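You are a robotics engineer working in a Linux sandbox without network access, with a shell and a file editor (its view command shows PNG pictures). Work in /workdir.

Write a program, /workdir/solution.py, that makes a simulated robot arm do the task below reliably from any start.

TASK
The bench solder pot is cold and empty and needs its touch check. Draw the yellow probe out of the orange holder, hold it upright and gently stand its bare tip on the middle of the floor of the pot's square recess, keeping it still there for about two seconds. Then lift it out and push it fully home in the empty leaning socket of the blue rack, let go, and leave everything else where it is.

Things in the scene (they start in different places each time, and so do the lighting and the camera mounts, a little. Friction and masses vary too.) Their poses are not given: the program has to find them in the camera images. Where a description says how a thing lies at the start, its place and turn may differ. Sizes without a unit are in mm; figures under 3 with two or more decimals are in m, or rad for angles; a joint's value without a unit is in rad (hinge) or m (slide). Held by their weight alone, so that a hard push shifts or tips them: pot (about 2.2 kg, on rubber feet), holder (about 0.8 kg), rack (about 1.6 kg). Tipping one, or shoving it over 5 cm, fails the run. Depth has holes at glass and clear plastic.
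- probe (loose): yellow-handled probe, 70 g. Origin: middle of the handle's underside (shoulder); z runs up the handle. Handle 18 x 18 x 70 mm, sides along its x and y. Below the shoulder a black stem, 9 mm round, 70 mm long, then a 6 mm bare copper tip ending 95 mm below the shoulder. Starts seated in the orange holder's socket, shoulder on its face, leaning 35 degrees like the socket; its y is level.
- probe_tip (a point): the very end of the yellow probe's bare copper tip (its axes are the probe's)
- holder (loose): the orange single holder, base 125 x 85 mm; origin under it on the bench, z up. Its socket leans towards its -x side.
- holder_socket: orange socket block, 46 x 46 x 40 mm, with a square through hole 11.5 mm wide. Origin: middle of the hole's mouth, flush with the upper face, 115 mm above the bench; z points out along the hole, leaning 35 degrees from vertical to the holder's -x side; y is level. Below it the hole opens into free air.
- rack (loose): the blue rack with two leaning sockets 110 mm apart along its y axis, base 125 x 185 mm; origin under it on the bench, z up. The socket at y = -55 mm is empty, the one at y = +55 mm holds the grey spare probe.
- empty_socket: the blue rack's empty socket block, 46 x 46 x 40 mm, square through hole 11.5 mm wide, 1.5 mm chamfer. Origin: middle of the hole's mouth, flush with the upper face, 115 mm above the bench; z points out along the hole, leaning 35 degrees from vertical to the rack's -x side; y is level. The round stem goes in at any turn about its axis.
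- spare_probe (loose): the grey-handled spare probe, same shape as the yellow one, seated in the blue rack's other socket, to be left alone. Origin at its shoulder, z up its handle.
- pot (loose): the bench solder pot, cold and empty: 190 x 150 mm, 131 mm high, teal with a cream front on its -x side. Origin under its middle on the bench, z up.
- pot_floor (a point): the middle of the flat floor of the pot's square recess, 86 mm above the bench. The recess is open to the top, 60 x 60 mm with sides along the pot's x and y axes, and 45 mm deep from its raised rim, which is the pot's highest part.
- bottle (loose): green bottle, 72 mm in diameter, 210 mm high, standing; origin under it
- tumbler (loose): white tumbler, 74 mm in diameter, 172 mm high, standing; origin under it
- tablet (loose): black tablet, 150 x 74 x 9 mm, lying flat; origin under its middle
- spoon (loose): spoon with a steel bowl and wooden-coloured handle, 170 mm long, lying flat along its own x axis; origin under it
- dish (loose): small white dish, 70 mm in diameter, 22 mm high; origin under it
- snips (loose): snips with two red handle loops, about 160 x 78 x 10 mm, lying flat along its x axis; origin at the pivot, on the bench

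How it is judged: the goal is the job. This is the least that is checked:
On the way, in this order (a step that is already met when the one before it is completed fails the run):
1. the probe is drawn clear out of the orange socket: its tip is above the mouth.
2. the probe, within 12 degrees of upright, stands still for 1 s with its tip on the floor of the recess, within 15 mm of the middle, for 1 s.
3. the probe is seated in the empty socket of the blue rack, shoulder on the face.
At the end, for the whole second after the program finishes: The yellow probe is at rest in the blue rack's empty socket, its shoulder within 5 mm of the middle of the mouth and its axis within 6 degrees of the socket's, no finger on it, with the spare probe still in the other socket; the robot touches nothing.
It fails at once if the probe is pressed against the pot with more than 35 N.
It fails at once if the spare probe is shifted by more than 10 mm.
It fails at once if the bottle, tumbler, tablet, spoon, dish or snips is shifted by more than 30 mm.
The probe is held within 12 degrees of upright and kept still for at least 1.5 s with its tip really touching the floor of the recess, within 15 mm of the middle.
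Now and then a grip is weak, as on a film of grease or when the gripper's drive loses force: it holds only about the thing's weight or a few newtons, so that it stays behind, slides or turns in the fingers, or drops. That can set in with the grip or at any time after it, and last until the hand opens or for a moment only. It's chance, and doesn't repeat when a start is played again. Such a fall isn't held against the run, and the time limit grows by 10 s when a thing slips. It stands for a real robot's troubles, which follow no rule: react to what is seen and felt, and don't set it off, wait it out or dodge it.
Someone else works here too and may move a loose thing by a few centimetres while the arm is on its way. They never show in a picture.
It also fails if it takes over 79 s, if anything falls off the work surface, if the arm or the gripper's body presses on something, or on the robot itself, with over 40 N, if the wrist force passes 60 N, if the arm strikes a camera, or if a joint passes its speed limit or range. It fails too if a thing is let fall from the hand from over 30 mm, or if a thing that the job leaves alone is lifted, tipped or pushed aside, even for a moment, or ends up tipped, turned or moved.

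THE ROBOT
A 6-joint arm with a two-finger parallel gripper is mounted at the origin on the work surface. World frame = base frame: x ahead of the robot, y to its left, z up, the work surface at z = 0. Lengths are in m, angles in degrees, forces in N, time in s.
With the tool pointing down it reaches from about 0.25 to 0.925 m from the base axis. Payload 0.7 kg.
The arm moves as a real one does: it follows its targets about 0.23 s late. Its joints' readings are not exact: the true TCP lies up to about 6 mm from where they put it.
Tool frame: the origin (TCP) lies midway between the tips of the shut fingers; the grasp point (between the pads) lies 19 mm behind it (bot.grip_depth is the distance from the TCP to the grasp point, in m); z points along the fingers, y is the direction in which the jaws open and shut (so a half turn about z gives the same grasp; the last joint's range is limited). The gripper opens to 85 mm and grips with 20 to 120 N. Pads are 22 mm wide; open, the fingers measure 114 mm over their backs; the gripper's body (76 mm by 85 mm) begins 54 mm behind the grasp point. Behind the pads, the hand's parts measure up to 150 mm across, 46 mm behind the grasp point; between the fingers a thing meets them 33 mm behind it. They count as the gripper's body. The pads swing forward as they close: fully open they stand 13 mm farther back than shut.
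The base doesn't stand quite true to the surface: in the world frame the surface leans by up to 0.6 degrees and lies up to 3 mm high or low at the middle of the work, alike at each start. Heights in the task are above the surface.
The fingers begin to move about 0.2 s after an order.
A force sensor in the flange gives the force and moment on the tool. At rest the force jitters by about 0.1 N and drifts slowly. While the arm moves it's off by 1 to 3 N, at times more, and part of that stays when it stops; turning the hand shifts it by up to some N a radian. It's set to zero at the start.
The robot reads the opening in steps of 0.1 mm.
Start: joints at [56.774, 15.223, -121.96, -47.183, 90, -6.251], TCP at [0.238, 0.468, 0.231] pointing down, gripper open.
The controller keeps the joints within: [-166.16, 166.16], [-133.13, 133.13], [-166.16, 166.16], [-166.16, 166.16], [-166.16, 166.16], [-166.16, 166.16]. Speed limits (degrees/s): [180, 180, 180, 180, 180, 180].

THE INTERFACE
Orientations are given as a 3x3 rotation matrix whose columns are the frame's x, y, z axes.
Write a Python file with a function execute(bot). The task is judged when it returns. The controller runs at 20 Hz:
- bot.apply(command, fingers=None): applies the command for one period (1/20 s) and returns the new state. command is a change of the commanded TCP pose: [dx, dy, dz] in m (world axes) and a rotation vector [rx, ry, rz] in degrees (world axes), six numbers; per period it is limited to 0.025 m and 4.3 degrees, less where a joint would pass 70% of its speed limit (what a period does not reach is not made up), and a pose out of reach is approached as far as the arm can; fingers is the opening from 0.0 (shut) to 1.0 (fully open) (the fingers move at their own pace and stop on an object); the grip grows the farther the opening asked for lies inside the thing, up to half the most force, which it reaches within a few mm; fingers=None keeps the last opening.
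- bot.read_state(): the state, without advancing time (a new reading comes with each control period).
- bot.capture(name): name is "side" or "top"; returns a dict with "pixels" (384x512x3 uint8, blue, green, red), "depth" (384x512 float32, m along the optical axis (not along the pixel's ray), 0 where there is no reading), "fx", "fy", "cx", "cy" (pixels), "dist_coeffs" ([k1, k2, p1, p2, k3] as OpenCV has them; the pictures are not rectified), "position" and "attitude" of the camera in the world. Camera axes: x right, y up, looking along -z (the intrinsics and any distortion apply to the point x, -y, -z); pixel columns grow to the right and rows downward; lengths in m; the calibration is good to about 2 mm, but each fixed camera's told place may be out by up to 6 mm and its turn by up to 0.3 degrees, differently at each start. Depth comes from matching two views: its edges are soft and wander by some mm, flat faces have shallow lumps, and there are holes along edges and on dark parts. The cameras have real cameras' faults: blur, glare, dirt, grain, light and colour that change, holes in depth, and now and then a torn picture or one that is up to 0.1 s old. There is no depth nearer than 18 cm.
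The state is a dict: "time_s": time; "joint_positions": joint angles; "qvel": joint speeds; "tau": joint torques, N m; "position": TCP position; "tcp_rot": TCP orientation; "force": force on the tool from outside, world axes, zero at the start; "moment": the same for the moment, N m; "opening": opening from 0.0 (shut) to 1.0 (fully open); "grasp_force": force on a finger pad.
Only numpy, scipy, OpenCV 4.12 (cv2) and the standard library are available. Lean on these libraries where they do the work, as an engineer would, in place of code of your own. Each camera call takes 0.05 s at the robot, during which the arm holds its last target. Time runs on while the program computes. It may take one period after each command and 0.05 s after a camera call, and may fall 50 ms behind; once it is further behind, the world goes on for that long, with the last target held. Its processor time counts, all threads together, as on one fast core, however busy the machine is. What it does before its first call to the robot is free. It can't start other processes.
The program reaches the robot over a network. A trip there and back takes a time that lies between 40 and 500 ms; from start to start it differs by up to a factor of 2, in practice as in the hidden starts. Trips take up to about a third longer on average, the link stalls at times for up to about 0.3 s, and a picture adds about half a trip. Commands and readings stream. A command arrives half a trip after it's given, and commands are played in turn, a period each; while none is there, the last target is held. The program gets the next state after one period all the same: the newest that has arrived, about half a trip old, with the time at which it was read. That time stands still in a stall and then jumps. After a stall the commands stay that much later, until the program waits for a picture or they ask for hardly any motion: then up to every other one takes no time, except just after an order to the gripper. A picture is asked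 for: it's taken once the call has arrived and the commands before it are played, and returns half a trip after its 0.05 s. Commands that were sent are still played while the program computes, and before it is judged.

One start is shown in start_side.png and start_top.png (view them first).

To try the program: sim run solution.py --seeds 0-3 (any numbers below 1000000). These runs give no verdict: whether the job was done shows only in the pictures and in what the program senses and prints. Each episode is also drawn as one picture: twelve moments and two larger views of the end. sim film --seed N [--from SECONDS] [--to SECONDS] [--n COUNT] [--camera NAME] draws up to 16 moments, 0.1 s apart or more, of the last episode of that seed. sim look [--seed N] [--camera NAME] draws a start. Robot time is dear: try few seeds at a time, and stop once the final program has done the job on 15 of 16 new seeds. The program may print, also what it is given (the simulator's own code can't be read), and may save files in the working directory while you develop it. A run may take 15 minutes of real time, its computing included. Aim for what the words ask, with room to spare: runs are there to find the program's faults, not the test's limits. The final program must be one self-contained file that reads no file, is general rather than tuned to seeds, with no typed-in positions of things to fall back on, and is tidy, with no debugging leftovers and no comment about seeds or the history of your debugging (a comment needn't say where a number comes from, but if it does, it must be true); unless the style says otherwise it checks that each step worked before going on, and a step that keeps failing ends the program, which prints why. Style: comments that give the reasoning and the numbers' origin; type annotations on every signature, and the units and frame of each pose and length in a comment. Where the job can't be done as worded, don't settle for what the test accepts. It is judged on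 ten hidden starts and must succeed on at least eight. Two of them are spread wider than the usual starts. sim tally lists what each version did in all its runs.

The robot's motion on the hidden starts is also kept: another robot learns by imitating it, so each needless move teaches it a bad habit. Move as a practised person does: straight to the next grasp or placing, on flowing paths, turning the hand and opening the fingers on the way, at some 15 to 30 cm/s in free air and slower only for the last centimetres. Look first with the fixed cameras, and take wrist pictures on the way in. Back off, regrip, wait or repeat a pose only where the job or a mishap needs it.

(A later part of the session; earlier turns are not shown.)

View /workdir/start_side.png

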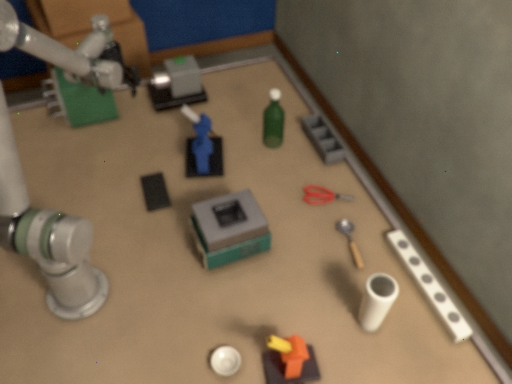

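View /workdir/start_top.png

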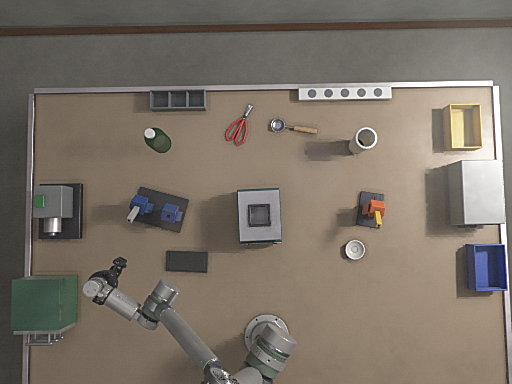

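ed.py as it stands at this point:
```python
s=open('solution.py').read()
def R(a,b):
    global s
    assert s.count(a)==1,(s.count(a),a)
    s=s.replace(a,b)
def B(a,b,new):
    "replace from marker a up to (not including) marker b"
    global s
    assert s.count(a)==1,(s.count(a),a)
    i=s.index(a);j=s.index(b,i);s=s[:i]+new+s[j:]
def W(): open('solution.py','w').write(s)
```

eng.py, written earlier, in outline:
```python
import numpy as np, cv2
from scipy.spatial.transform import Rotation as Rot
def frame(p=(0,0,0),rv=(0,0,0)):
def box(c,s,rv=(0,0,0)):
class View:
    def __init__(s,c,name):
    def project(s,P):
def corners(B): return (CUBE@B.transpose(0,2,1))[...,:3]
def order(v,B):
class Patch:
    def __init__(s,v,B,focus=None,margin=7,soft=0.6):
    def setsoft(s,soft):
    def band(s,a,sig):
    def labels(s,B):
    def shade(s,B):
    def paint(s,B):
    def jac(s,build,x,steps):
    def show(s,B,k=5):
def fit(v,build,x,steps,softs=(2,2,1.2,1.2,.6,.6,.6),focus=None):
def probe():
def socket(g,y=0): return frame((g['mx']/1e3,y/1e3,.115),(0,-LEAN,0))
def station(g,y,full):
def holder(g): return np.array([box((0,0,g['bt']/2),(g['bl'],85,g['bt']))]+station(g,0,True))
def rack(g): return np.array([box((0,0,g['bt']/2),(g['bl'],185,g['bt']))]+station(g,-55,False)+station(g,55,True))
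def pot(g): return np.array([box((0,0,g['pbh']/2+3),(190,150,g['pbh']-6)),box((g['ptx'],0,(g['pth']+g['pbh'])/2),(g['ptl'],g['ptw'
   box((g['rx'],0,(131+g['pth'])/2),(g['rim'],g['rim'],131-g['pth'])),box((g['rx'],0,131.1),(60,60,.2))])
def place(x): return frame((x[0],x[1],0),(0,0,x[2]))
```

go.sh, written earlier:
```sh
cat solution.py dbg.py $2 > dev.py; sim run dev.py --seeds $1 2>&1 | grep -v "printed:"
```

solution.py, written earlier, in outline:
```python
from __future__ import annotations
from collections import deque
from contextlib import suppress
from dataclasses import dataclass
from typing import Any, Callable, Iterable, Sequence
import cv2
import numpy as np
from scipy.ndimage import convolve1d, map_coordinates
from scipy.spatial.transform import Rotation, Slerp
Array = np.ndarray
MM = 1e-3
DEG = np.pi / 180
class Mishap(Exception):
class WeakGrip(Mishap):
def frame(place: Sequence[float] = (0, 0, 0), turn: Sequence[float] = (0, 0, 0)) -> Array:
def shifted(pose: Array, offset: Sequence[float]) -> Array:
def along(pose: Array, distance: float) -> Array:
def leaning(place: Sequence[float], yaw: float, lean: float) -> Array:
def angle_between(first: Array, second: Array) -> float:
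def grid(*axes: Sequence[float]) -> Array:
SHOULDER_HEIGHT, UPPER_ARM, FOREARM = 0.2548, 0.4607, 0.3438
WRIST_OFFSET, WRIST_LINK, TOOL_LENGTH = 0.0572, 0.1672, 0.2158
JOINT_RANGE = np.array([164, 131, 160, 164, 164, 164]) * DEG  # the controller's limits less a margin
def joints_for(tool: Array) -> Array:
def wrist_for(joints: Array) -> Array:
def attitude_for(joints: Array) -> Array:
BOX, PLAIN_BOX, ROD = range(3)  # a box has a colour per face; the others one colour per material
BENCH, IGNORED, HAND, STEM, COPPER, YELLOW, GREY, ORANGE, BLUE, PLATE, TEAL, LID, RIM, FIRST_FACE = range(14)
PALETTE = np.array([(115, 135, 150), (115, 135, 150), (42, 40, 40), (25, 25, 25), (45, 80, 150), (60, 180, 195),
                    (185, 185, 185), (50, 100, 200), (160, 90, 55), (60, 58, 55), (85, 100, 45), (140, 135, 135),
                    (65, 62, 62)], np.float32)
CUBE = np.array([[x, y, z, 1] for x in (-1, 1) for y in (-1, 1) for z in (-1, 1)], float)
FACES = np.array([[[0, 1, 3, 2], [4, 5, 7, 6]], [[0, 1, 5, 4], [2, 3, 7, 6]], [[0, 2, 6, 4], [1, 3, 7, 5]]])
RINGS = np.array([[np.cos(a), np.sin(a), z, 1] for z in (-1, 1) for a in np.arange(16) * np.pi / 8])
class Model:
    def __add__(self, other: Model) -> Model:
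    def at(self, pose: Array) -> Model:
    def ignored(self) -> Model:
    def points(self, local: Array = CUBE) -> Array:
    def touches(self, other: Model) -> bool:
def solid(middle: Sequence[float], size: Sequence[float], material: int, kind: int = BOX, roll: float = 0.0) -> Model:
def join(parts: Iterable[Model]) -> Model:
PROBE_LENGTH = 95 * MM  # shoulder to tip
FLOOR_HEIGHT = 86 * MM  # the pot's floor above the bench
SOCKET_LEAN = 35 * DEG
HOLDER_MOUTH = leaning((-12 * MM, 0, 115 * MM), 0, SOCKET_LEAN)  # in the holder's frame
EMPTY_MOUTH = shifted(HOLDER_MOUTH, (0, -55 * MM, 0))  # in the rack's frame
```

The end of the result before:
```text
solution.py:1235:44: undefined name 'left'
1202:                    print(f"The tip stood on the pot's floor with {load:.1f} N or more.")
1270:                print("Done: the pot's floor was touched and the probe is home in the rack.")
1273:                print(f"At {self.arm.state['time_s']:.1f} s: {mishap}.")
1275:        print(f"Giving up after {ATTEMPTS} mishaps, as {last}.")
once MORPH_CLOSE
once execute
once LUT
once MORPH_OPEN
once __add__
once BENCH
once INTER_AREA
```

```bash
cd /workdir && cat > e.py <<'EOF'
from ed import *
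R("        axis = seat[:3, 2]\n        self.note_exit(axis, rise + 0.01","        axis, left = seat[:3, 2], rise  # world; m still to go\n        self.note_exit(axis, rise + 0.01")
R("from 4 mm away, so this leaves hardly a gap.","from 4 mm away, so this grid has no gaps.")
W()
EOF
python3 e.py; pyflakes solution.py; md5sum solution.py; sim run solution.py --seeds 100-103
```

```text
cabfc273882e77577580aeb79ff25e98  solution.py
seed 100: ran (27.59 s, 1.08 s of it while the program computed)
  peaks (forces smoothed over 0.04 s; joint_speed as a share of its limit): {'wrist_N': 6.69, 'joint_speed': 0.47}
  printed:
    The tip stood on the pot's floor with 6.0 N or more.
    Done: the pot's floor was touched and the probe is home in the rack.
seed 101: ran (27.4 s, 1.27 s of it while the program computed)
  peaks (forces smoothed over 0.04 s; joint_speed as a share of its limit): {'wrist_N': 9.33, 'joint_speed': 0.49}
  printed:
    The tip stood on the pot's floor with 5.2 N or more.
    Done: the pot's floor was touched and the probe is home in the rack.
seed 102: ran (27.84 s, 1.72 s of it while the program computed)
  peaks (forces smoothed over 0.04 s; joint_speed as a share of its limit): {'wrist_N': 7.98, 'joint_speed': 0.49}; upsets: ['pot was moved 26 mm at 4.0 s']
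  printed:
    The tip stood on the pot's floor with 6.8 N or more.
    Done: the pot's floor was touched and the probe is home in the rack.
seed 103: ran (32.73 s, 1.43 s of it while the program computed)
  peaks (forces smoothed over 0.04 s; joint_speed as a share of its limit): {'wrist_N': 7.0, 'joint_speed': 0.44}; upsets: ['pot was moved 18 mm at 11.4 s']
  printed:
    The tip stood on the pot's floor with 7.2 N or more.
    Done: the pot's floor was touched and the probe is home in the rack.
seed 100 drawn, picture: /workdir/pics/film_63_100.png
seed 101 drawn, picture: /workdir/pics/film_63_101.png
seed 102 drawn, picture: /workdir/pics/film_63_102.png
seed 103 drawn, picture: /workdir/pics/film_63_103.png
4 run
```

View /workdir/pics/film_63_103.png

View /workdir/pics/film_63_102.png

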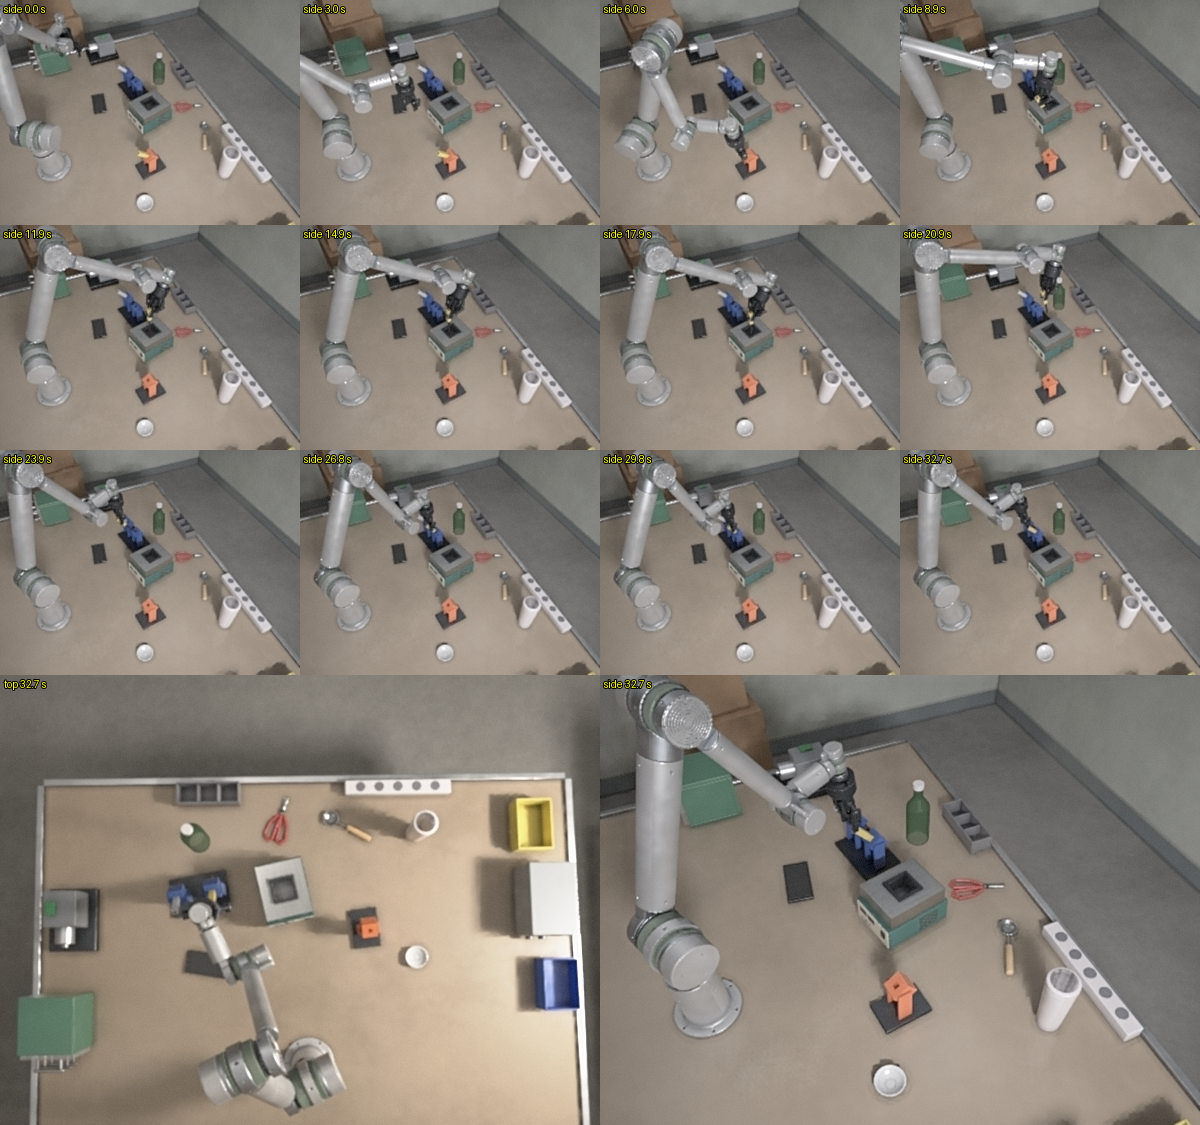

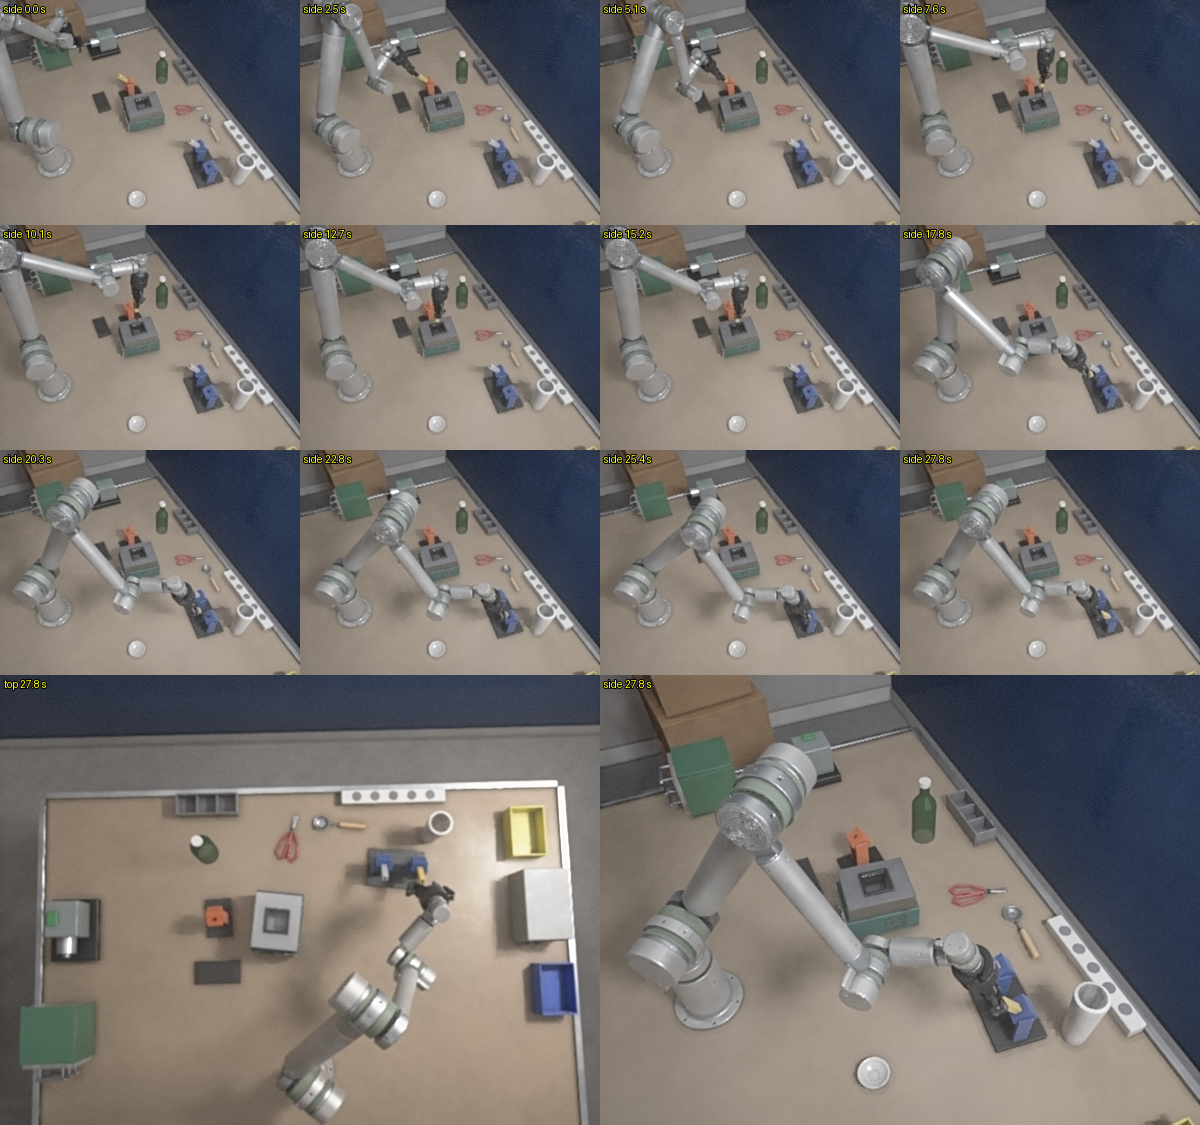

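```bash
cd /workdir && sim film --seed 103 --from 11 --to 19.5 --n 12 --camera side; sim run solution.py --seeds 104-109
```

```text
picture: /workdir/pics/part_4_103.png
seed 104: ran (28.02 s, 1.29 s of it while the program computed)
  peaks (forces smoothed over 0.04 s; joint_speed as a share of its limit): {'wrist_N': 9.09, 'joint_speed': 0.43}
  printed:
    The tip stood on the pot's floor with 5.5 N or more.
    Done: the pot's floor was touched and the probe is home in the rack.
seed 105: ran (25.48 s, 3.52 s of it while the program computed)
  peaks (forces smoothed over 0.04 s; joint_speed as a share of its limit): {'wrist_N': 2.36, 'joint_speed': 0.4}
  printed:
    At 9.4 s: the probe cannot be seen in the hand.
    At 11.8 s: the probe cannot be seen in the hand.
    At 14.2 s: the probe cannot be seen in the hand.
    At 16.5 s: the probe cannot be seen in the hand.
    At 18.9 s: the probe cannot be seen in the hand.
    At 21.2 s: the probe cannot be seen in the hand.
    At 23.9 s: the probe cannot be seen in the hand.
    Giving up after 7 mishaps, as the probe cannot be seen in the hand.
seed 106: ran (31.77 s, 1.45 s of it while the program computed)
  peaks (forces smoothed over 0.04 s; joint_speed as a share of its limit): {'wrist_N': 7.79, 'joint_speed': 0.44}
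  printed:
    The tip stood on the pot's floor with 5.7 N or more.
    At 20.0 s: the probe stuck short of home.
    Done: the pot's floor was touched and the probe is home in the rack.
seed 107: ran (26.36 s, 1.43 s of it while the program computed)
  peaks (forces smoothed over 0.04 s; joint_speed as a share of its limit): {'wrist_N': 7.89, 'joint_speed': 0.44}
  printed:
    The tip stood on the pot's floor with 5.9 N or more.
    Done: the pot's floor was touched and the probe is home in the rack.
seed 108: ran (31.02 s, 1.27 s of it while the program computed)
  peaks (forces smoothed over 0.04 s; joint_speed as a share of its limit): {'wrist_N': 8.41, 'joint_speed': 0.45}; upsets: ['pot was moved 27 mm at 10.9 s']
  printed:
    The tip stood on the pot's floor with 5.3 N or more.
    Done: the pot's floor was touched and the probe is home in the rack.
seed 109: ran (31.28 s, 1.02 s of it while the program computed)
  peaks (forces smoothed over 0.04 s; joint_speed as a share of its limit): {'wrist_N': 8.74, 'joint_speed': 0.44}
  printed:
    At 7.2 s: the grip has gone weak.
    The tip stood on the pot's floor with 7.3 N or more.
    Done: the pot's floor was touched and the probe is home in the rack.
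seed 104 drawn, picture: /workdir/pics/film_69_104.png
seed 105 drawn, picture: /workdir/pics/film_69_105.png
seed 106 drawn, picture: /workdir/pics/film_69_106.png
seed 107 drawn, picture: /workdir/pics/film_69_107.png
seed 108 drawn, picture: /workdir/pics/film_69_108.png
seed 109 drawn, picture: /workdir/pics/film_69_109.png
6 run
```

View /workdir/pics/part_4_103.png

View /workdir/pics/film_69_105.png

```bash
cd /workdir && bash go.sh 105-106; cat vf.py
```

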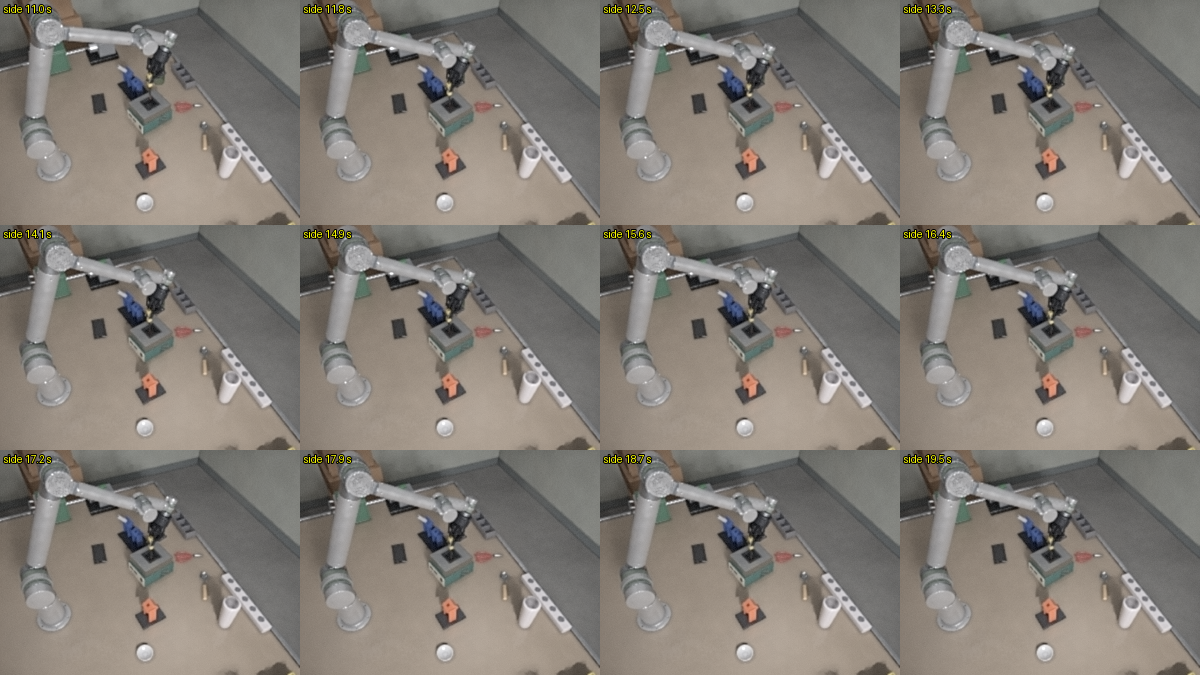

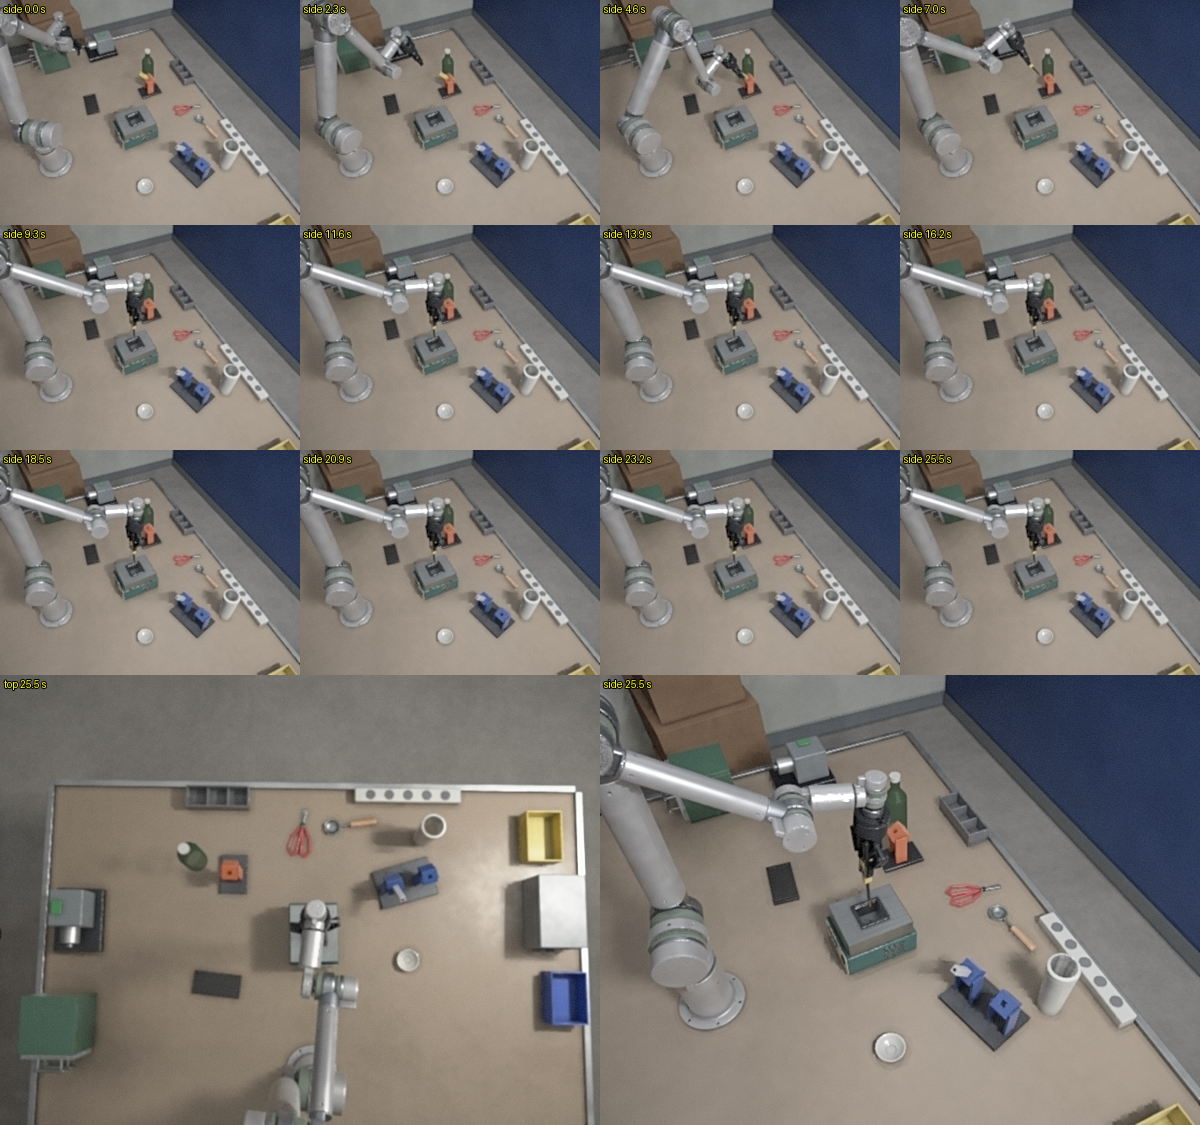

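```text
seed 105: ran (25.56 s, 3.66 s of it while the program computed)
  peaks (forces smoothed over 0.04 s; joint_speed as a share of its limit): {'wrist_N': 2.25, 'joint_speed': 0.4}
    0.3 fit pot [432.5  11.6   1.3] [ -9.9 -13.7] 0.09
    0.3 fit holder [624.4 267.5   0. ] [-12.3 -17.8] 0.05
    0.3 fit rack [ 601.6 -281.5   16.7] [ -9.4 -13.7] 0.09
    3.5 hand [8.9 8.9 7.9]  scores [1.05, 0.65, 0.33, 0.69, 0.69] 0.04
    At 9.3 s: the probe cannot be seen in the hand.
    At 11.7 s: the probe cannot be seen in the hand.
    At 14.2 s: the probe cannot be seen in the hand.
    At 16.5 s: the probe cannot be seen in the hand.
    At 18.9 s: the probe cannot be seen in the hand.
    At 21.3 s: the probe cannot be seen in the hand.
    At 23.9 s: the probe cannot be seen in the hand.
    Giving up after 7 mishaps, as the probe cannot be seen in the hand.
    log 633_517 min q3 -132 weak [] 0
seed 106: ran (27.89 s, 1.16 s of it while the program computed)
  peaks (forces smoothed over 0.04 s; joint_speed as a share of its limit): {'wrist_N': 7.48, 'joint_speed': 0.44}
    0.3 fit pot [541.9  33.8   3.8] [ 1.1 -0.5] 0.07
    0.3 fit holder [ 449.8 -208.1   -8.4] [1.3 0.2] 0.04
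    0.3 fit rack [450.9 301.5  -1.4] [-1.3 -4.5] 0.08
    4.7 hand [-1.  -4.1  3.8]  scores [1.05, 0.68, 0.8, 0.76, 0.76] 0.03
    9.9 hand [ 0.3 -5.6  3.2] ('grip -30.2', array([ 0.7, -0.1, 44.9])) scores [0.51, 0.51] 0.17
       aside 0.3 0.01
    13.0 feel left -1.4 lateral [ 0.1 -0.   0. ]
       aside 2.2 0.01
       aside 2.2 0.01
    The tip stood on the pot's floor with 6.6 N or more.
    18.4 hand [ 0.4 -3.6  4.2] ('grip -30.7', array([ 0.5, -0.6, 43.8])) scores [0.51, 0.51, 0.51, 0.51, 0.87, 0.87] 0.21
    24.7 feel left 0.1 lateral [ 0.2 -0.1  0.1]
    Done: the pot's floor was touched and the probe is home in the rack.
    log 647_246 min q3 -152 weak [] 0
seed 105 drawn, picture: /workdir/pics/film_71_105.png
seed 106 drawn, picture: /workdir/pics/film_71_106.png
2 run
import sys,pickle,os
from solution import *
from eng import mosaic
ims=[]
for n in sys.argv[1:]:
  L=pickle.load(open(f'data/r{n}.pkl','rb'))
  for i,place,m,T in [L['fits'][k] for k in eval(os.environ.get('K','(1,-1)'))]:
    m=Model(*m);sh=L['shots'][i][0]
    for v in (View('top',sh['top']),View('side',sh['side'],sh['side']['position']-place)):
        c=solid((0,0,0),(1,1,1),0).at(along(T,.02));r=38 if v.name=='top' else 62
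        w=Window(v,c,r);a=cv2.resize(w.seen,(384,384),interpolation=cv2.INTER_CUBIC);a=255*(a.clip(0,255)/255)**.7
        l=cv2.resize(w.draw(m,back_to_front(v,m),6,True),(384,384),interpolation=cv2.INTER_NEAREST);e=cv2.morphologyEx(l,cv2.MORPH_GRADIENT,np.ones((2,2)))>0
        a[e]=a[e]*.5+[0,127,0];ims.append(a.astype(np.uint8))
cv2.imwrite('z.png',mosaic(ims,4))
```

```bash
cd /workdir && cat > q.py <<'EOF'
import sys,pickle
from solution import *
from eng import mosaic
L=pickle.load(open('data/r633_517.pkl','rb'))
ims=[]
for k in (2,3):
  sh,st,off,grip,h=L['shots'][k]
  T=frame(st['position']);T[:3,:3]=st['tcp_rot'];T=shifted(T,off)
  for v in (View('top',sh['top']),View('side',sh['side'],np.array([-9.9,-13.7,0])*MM)):
    c=solid((0,0,0),(1,1,1),0).at(along(T,.02));w=Window(v,c,50)
    m=hand_model(st['opening']).at(T)+PROBE.at(T@grip)
    a=cv2.resize(w.seen,(384,384),interpolation=cv2.INTER_CUBIC).clip(0,255)
    ims.append(a.astype(np.uint8).copy())
    l=cv2.resize(w.draw(m,back_to_front(v,m),6,True),(384,384),interpolation=cv2.INTER_NEAREST);e=cv2.morphologyEx(l,cv2.MORPH_GRADIENT,np.ones((2,2)))>0
    y=v.probe_cues()[0][w.low[1]:w.low[1]+w.height,w.low[0]:w.low[0]+w.width]
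    a=cv2.resize(y,(384,384),interpolation=cv2.INTER_NEAREST)[...,None]*np.array([0,255,255.])+a*.4
    a[e]=a[e]*.5+[0,127,0];ims.append(a.clip(0,255).astype(np.uint8))
cv2.imwrite('z.png',mosaic(ims,4))
EOF
python3 q.py
```

View /workdir/z.png

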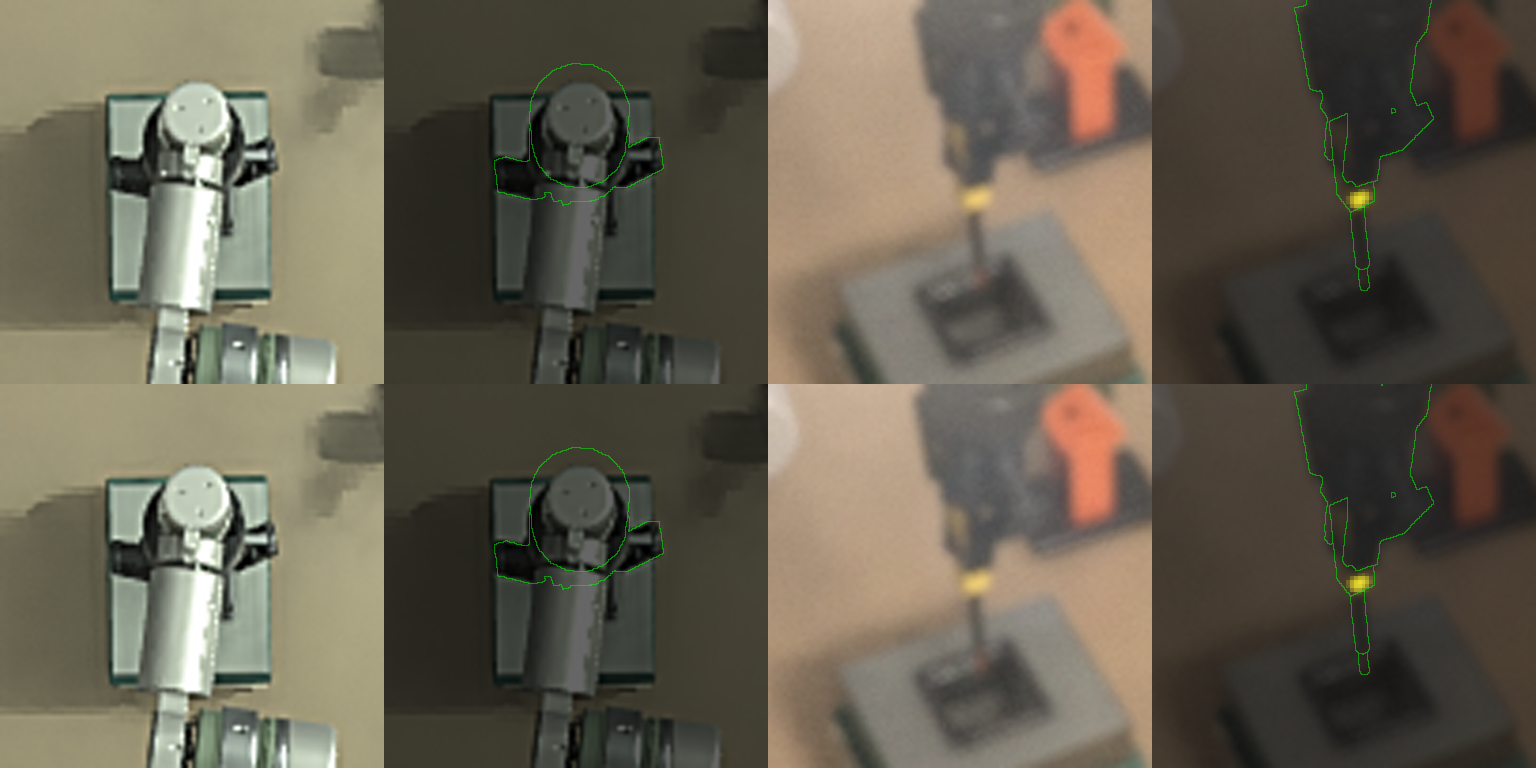

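```bash
cd /workdir && cat > q2.py <<'EOF'
import sys,pickle,glob,os,types
import solution as S
from solution import *
np.set_printoptions(precision=1,suppress=True,linewidth=200)
keep={}
pe=S.probe_evidence
def pe2(*a):
    keep['r']=pe(*a);return keep['r']
S.probe_evidence=pe2
def job(st,off,grip):
    j=Job.__new__(Job);j.arm=Arm.__new__(Arm);j.arm.state=st;j.arm.holding=True;j.offset=off.copy();j.grip=grip.copy();j.grip_depth=.019;j.offset_spread=3.5*MM;j.touched=False;return j
def one(n,k,sh,st,off,grip,place):
    j=job(st,off,grip);views=[View('top',sh['top']),View('side',sh['side'],sh['side']['position']-place)]
    try: r=j.search_slip(views,j.tool(),j.robot_model())*[1e3,1e3,1e3,57.3]
    except Mishap as e: r='FAIL'
    sc,shs=keep['r'];z=30*9*21+4*21+13
    b=sc.argmax();print(n,k,'noslip share %.2f score %.2f | best share %.2f score %.2f'%(shs[z],sc[z],shs[b],sc[b]),r)
for f in sorted(glob.glob('data/r*_*.pkl'),key=os.path.getmtime):
    try: L=pickle.load(open(f,'rb'))
    except Exception as e: continue
    for i,place,m,T in L.get('fits',[]):
        sh,st,off,grip,h=L['shots'][i]
        if h: one(f[6:13],i,sh,st,T[:3,3]-st['position'],grip,place)
L=pickle.load(open('data/r633_517.pkl','rb'))
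for k in range(2,8):
    sh,st,off,grip,h=L['shots'][k];one('105',k,sh,st,off,grip,sh['side']['position']-np.array([-9.9,-13.7,0])*MM)
EOF
python3 q2.py
```

```text
748_350 4 noslip share 0.64 score 1.20 | best share 0.69 score 1.32 [-0.  0.  0.  3.]
748_350 6 noslip share 0.44 score 0.76 | best share 0.73 score 1.62 [ 12.3   0.   -1.  -12. ]
941_360 2 noslip share 0.66 score 1.12 | best share 0.69 score 1.16 [-0.  0.  0.  0.]
941_360 4 noslip share 0.81 score 1.97 | best share 0.97 score 2.24 [ 6.1 -0.   2.9 -9. ]
769_522 2 noslip share 0.42 score 0.88 | best share 0.90 score 1.48 [-8.1  0.   4.9  3. ]
769_522 4 noslip share 0.50 score 1.45 | best share 0.83 score 1.83 [11.7 -0.  -4.  -6. ]
643_376 2 noslip share 0.57 score 1.15 | best share 0.76 score 1.37 [-5.8  0.   1.3  3. ]
643_376 4 noslip share 0.56 score 1.98 | best share 0.63 score 2.00 [-0.  0.  0.  0.]
885_452 2 noslip share 0.53 score 0.94 | best share 0.66 score 1.07 [-0.  0.  0.  0.]
885_452 4 noslip share 0.56 score 1.72 | best share 0.95 score 2.17 [ 11.   -0.  -10.2  -9. ]
647_496 2 noslip share 0.70 score 1.38 | best share 0.86 score 1.51 [-0.  0.  0.  0.]
647_496 4 noslip share 0.88 score 2.49 | best share 0.91 score 2.71 [ 8.9  0.  -1.4 -6. ]
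953_573 2 noslip share 0.36 score 0.99 | best share 0.50 score 1.16 [-5.8  0.   1.3  3. ]
953_573 4 noslip share 0.97 score 2.47 | best share 0.96 score 2.69 [ 8.6  0.  -6.6 -6. ]
682_230 2 noslip share 0.81 score 1.29 | best share 0.99 score 1.53 [-8.7  0.   2.5  6. ]
682_230 4 noslip share 0.42 score 1.63 | best share 0.90 score 1.99 [ 8.8 -0.  -3.6 -6. ]
909_380 2 noslip share 0.71 score 1.34 | best share 0.80 score 1.46 [-0.  0.  0.  0.]
909_380 4 noslip share 0.94 score 2.59 | best share 0.94 score 2.59 [-0.  0.  0.  0.]
916_429 2 noslip share 0.79 score 1.45 | best share 0.91 score 1.59 [-0.  0.  0.  0.]
916_429 6 noslip share 0.78 score 2.28 | best share 0.81 score 2.42 [-0.  0.  0.  0.]
780_283 2 noslip share 0.56 score 0.96 | best share 0.83 score 1.31 [-9.4  0.  -0.9  3. ]
780_283 6 noslip share 0.80 score 1.78 | best share 0.96 score 2.05 [ 3.   0.  -0.5  0. ]
688_627 2 noslip share 0.35 score 0.72 | best share 0.49 score 1.12 [-1.4  0.   9.4  0. ]
688_627 8 noslip share 0.59 score 0.60 | best share 0.69 score 1.14 [ -4.2  -0.  -10.    3. ]
573_457 5 noslip share 0.92 score 1.02 | best share 0.87 score 1.89 [  4.2  -0.   -0.1 -18. ]
573_457 6 noslip share 0.96 score 1.61 | best share 0.96 score 1.79 [-1.6  0.   2.5  0. ]
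573_457 9 noslip share 0.46 score 0.94 | best share 0.52 score 1.14 [ 3.4 -0.   5.8  0. ]
673_575 2 noslip share 0.73 score 1.05 | best share 0.94 score 1.36 [-8.4  0.   3.2  6. ]
673_575 6 noslip share 0.99 score 1.74 | best share 0.99 score 2.05 [ -5.3   0.   10.8 -18. ]
673_575 7 noslip share 0.98 score 1.72 | best share 0.94 score 2.28 [ -2.2   0.    5.6 -15. ]
673_575 10 noslip share 0.34 score 0.24 | best share 0.57 score 0.80 [ -6.7   0.   -6.  -36. ]
944_315 2 noslip share 0.72 score 1.23 | best share 0.72 score 1.29 [-0.  0.  0.  0.]
944_315 11 noslip share 0.80 score 0.88 | best share 0.67 score 1.27 [ 12.4   0.    2.8 -27. ]
944_315 12 noslip share 0.83 score 0.93 | best share 0.72 score 1.31 [ 12.4   0.    2.8 -27. ]
584_326 6 noslip share 1.00 score 1.11 | best share 1.00 score 1.26 [ 0.  0. -0.  0.]
584_326 9 noslip share 0.86 score 1.06 | best share 0.80 score 1.62 [ 4.1 -0.   8.5  6. ]
584_326 10 noslip share 0.86 score 1.04 | best share 0.97 score 1.63 [ 8.6  0.  -4.   6. ]
584_326 11 noslip share 0.84 score 1.17 | best share 0.87 score 1.56 [ 16.2   0.  -14.6  21. ]
584_326 12 noslip share 0.94 score 1.22 | best share 0.99 score 2.22 [14.1  0.  -5.2 21. ]
541_361 2 noslip share 0.73 score 1.22 | best share 0.77 score 1.32 [-0.  0.  0.  0.]
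541_361 5 noslip share 0.64 score 1.62 | best share 0.94 score 2.34 [ 11.7   0.    6.6 -18. ]
893_541 2 noslip share 0.43 score 1.04 | best share 0.56 score 1.20 [-5.7  0.   1.8  3. ]
893_541 5 noslip share 0.82 score 1.73 | best share 1.00 score 1.93 [ 12.    0.    0.8 -18. ]
893_541 6 noslip share 0.80 score 1.52 | best share 0.92 score 1.74 [11.6  0.  -4.2 -9. ]
618_333 2 noslip share 0.65 score 1.32 | best share 0.70 score 1.37 [-0.  0.  0.  0.]
618_333 5 noslip share 0.92 score 2.42 | best share 1.00 score 2.53 [-0.  0.  0.  0.]
892_617 2 noslip share 0.42 score 0.89 | best share 0.52 score 1.01 [-0.  0.  0.  0.]
892_617 5 noslip share 0.71 score 1.78 | best share 0.95 score 2.77 [ 12.1  -0.    2.4 -12. ]
801_492 2 noslip share 0.79 score 1.29 | best share 0.79 score 1.30 [-0.  0.  0.  0.]
801_492 3 noslip share 0.73 score 1.35 | best share 0.73 score 1.35 [-0.  0.  0.  0.]
801_492 6 noslip share 0.69 score 2.03 | best share 0.87 score 2.30 [11.8  0.  -2.2 -9. ]
897_625 2 noslip share 0.76 score 1.37 | best share 0.83 score 1.50 [-0.  0.  0.  0.]
897_625 6 noslip share 0.90 score 2.57 | best share 0.92 score 2.74 [ 8.4  0.  -4.4 -6. ]
647_246 2 noslip share 0.62 score 1.09 | best share 0.67 score 1.21 [-0.  0.  0.  0.]
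647_246 5 noslip share 0.54 score 1.87 | best share 0.58 score 2.00 [-0.  0.  0.  0.]
105 2 noslip share 0.08 score 0.48 | best share 0.08 score 0.50 FAIL
105 3 noslip share 0.08 score 0.47 | best share 0.08 score 0.49 FAIL
105 4 noslip share 0.09 score 0.48 | best share 0.08 score 0.51 FAIL
105 5 noslip share 0.08 score 0.49 | best share 0.08 score 0.52 FAIL
105 6 noslip share 0.08 score 0.49 | best share 0.08 score 0.51 FAIL
105 7 noslip share 0.08 score 0.48 | best share 0.08 score 0.50 FAIL
```

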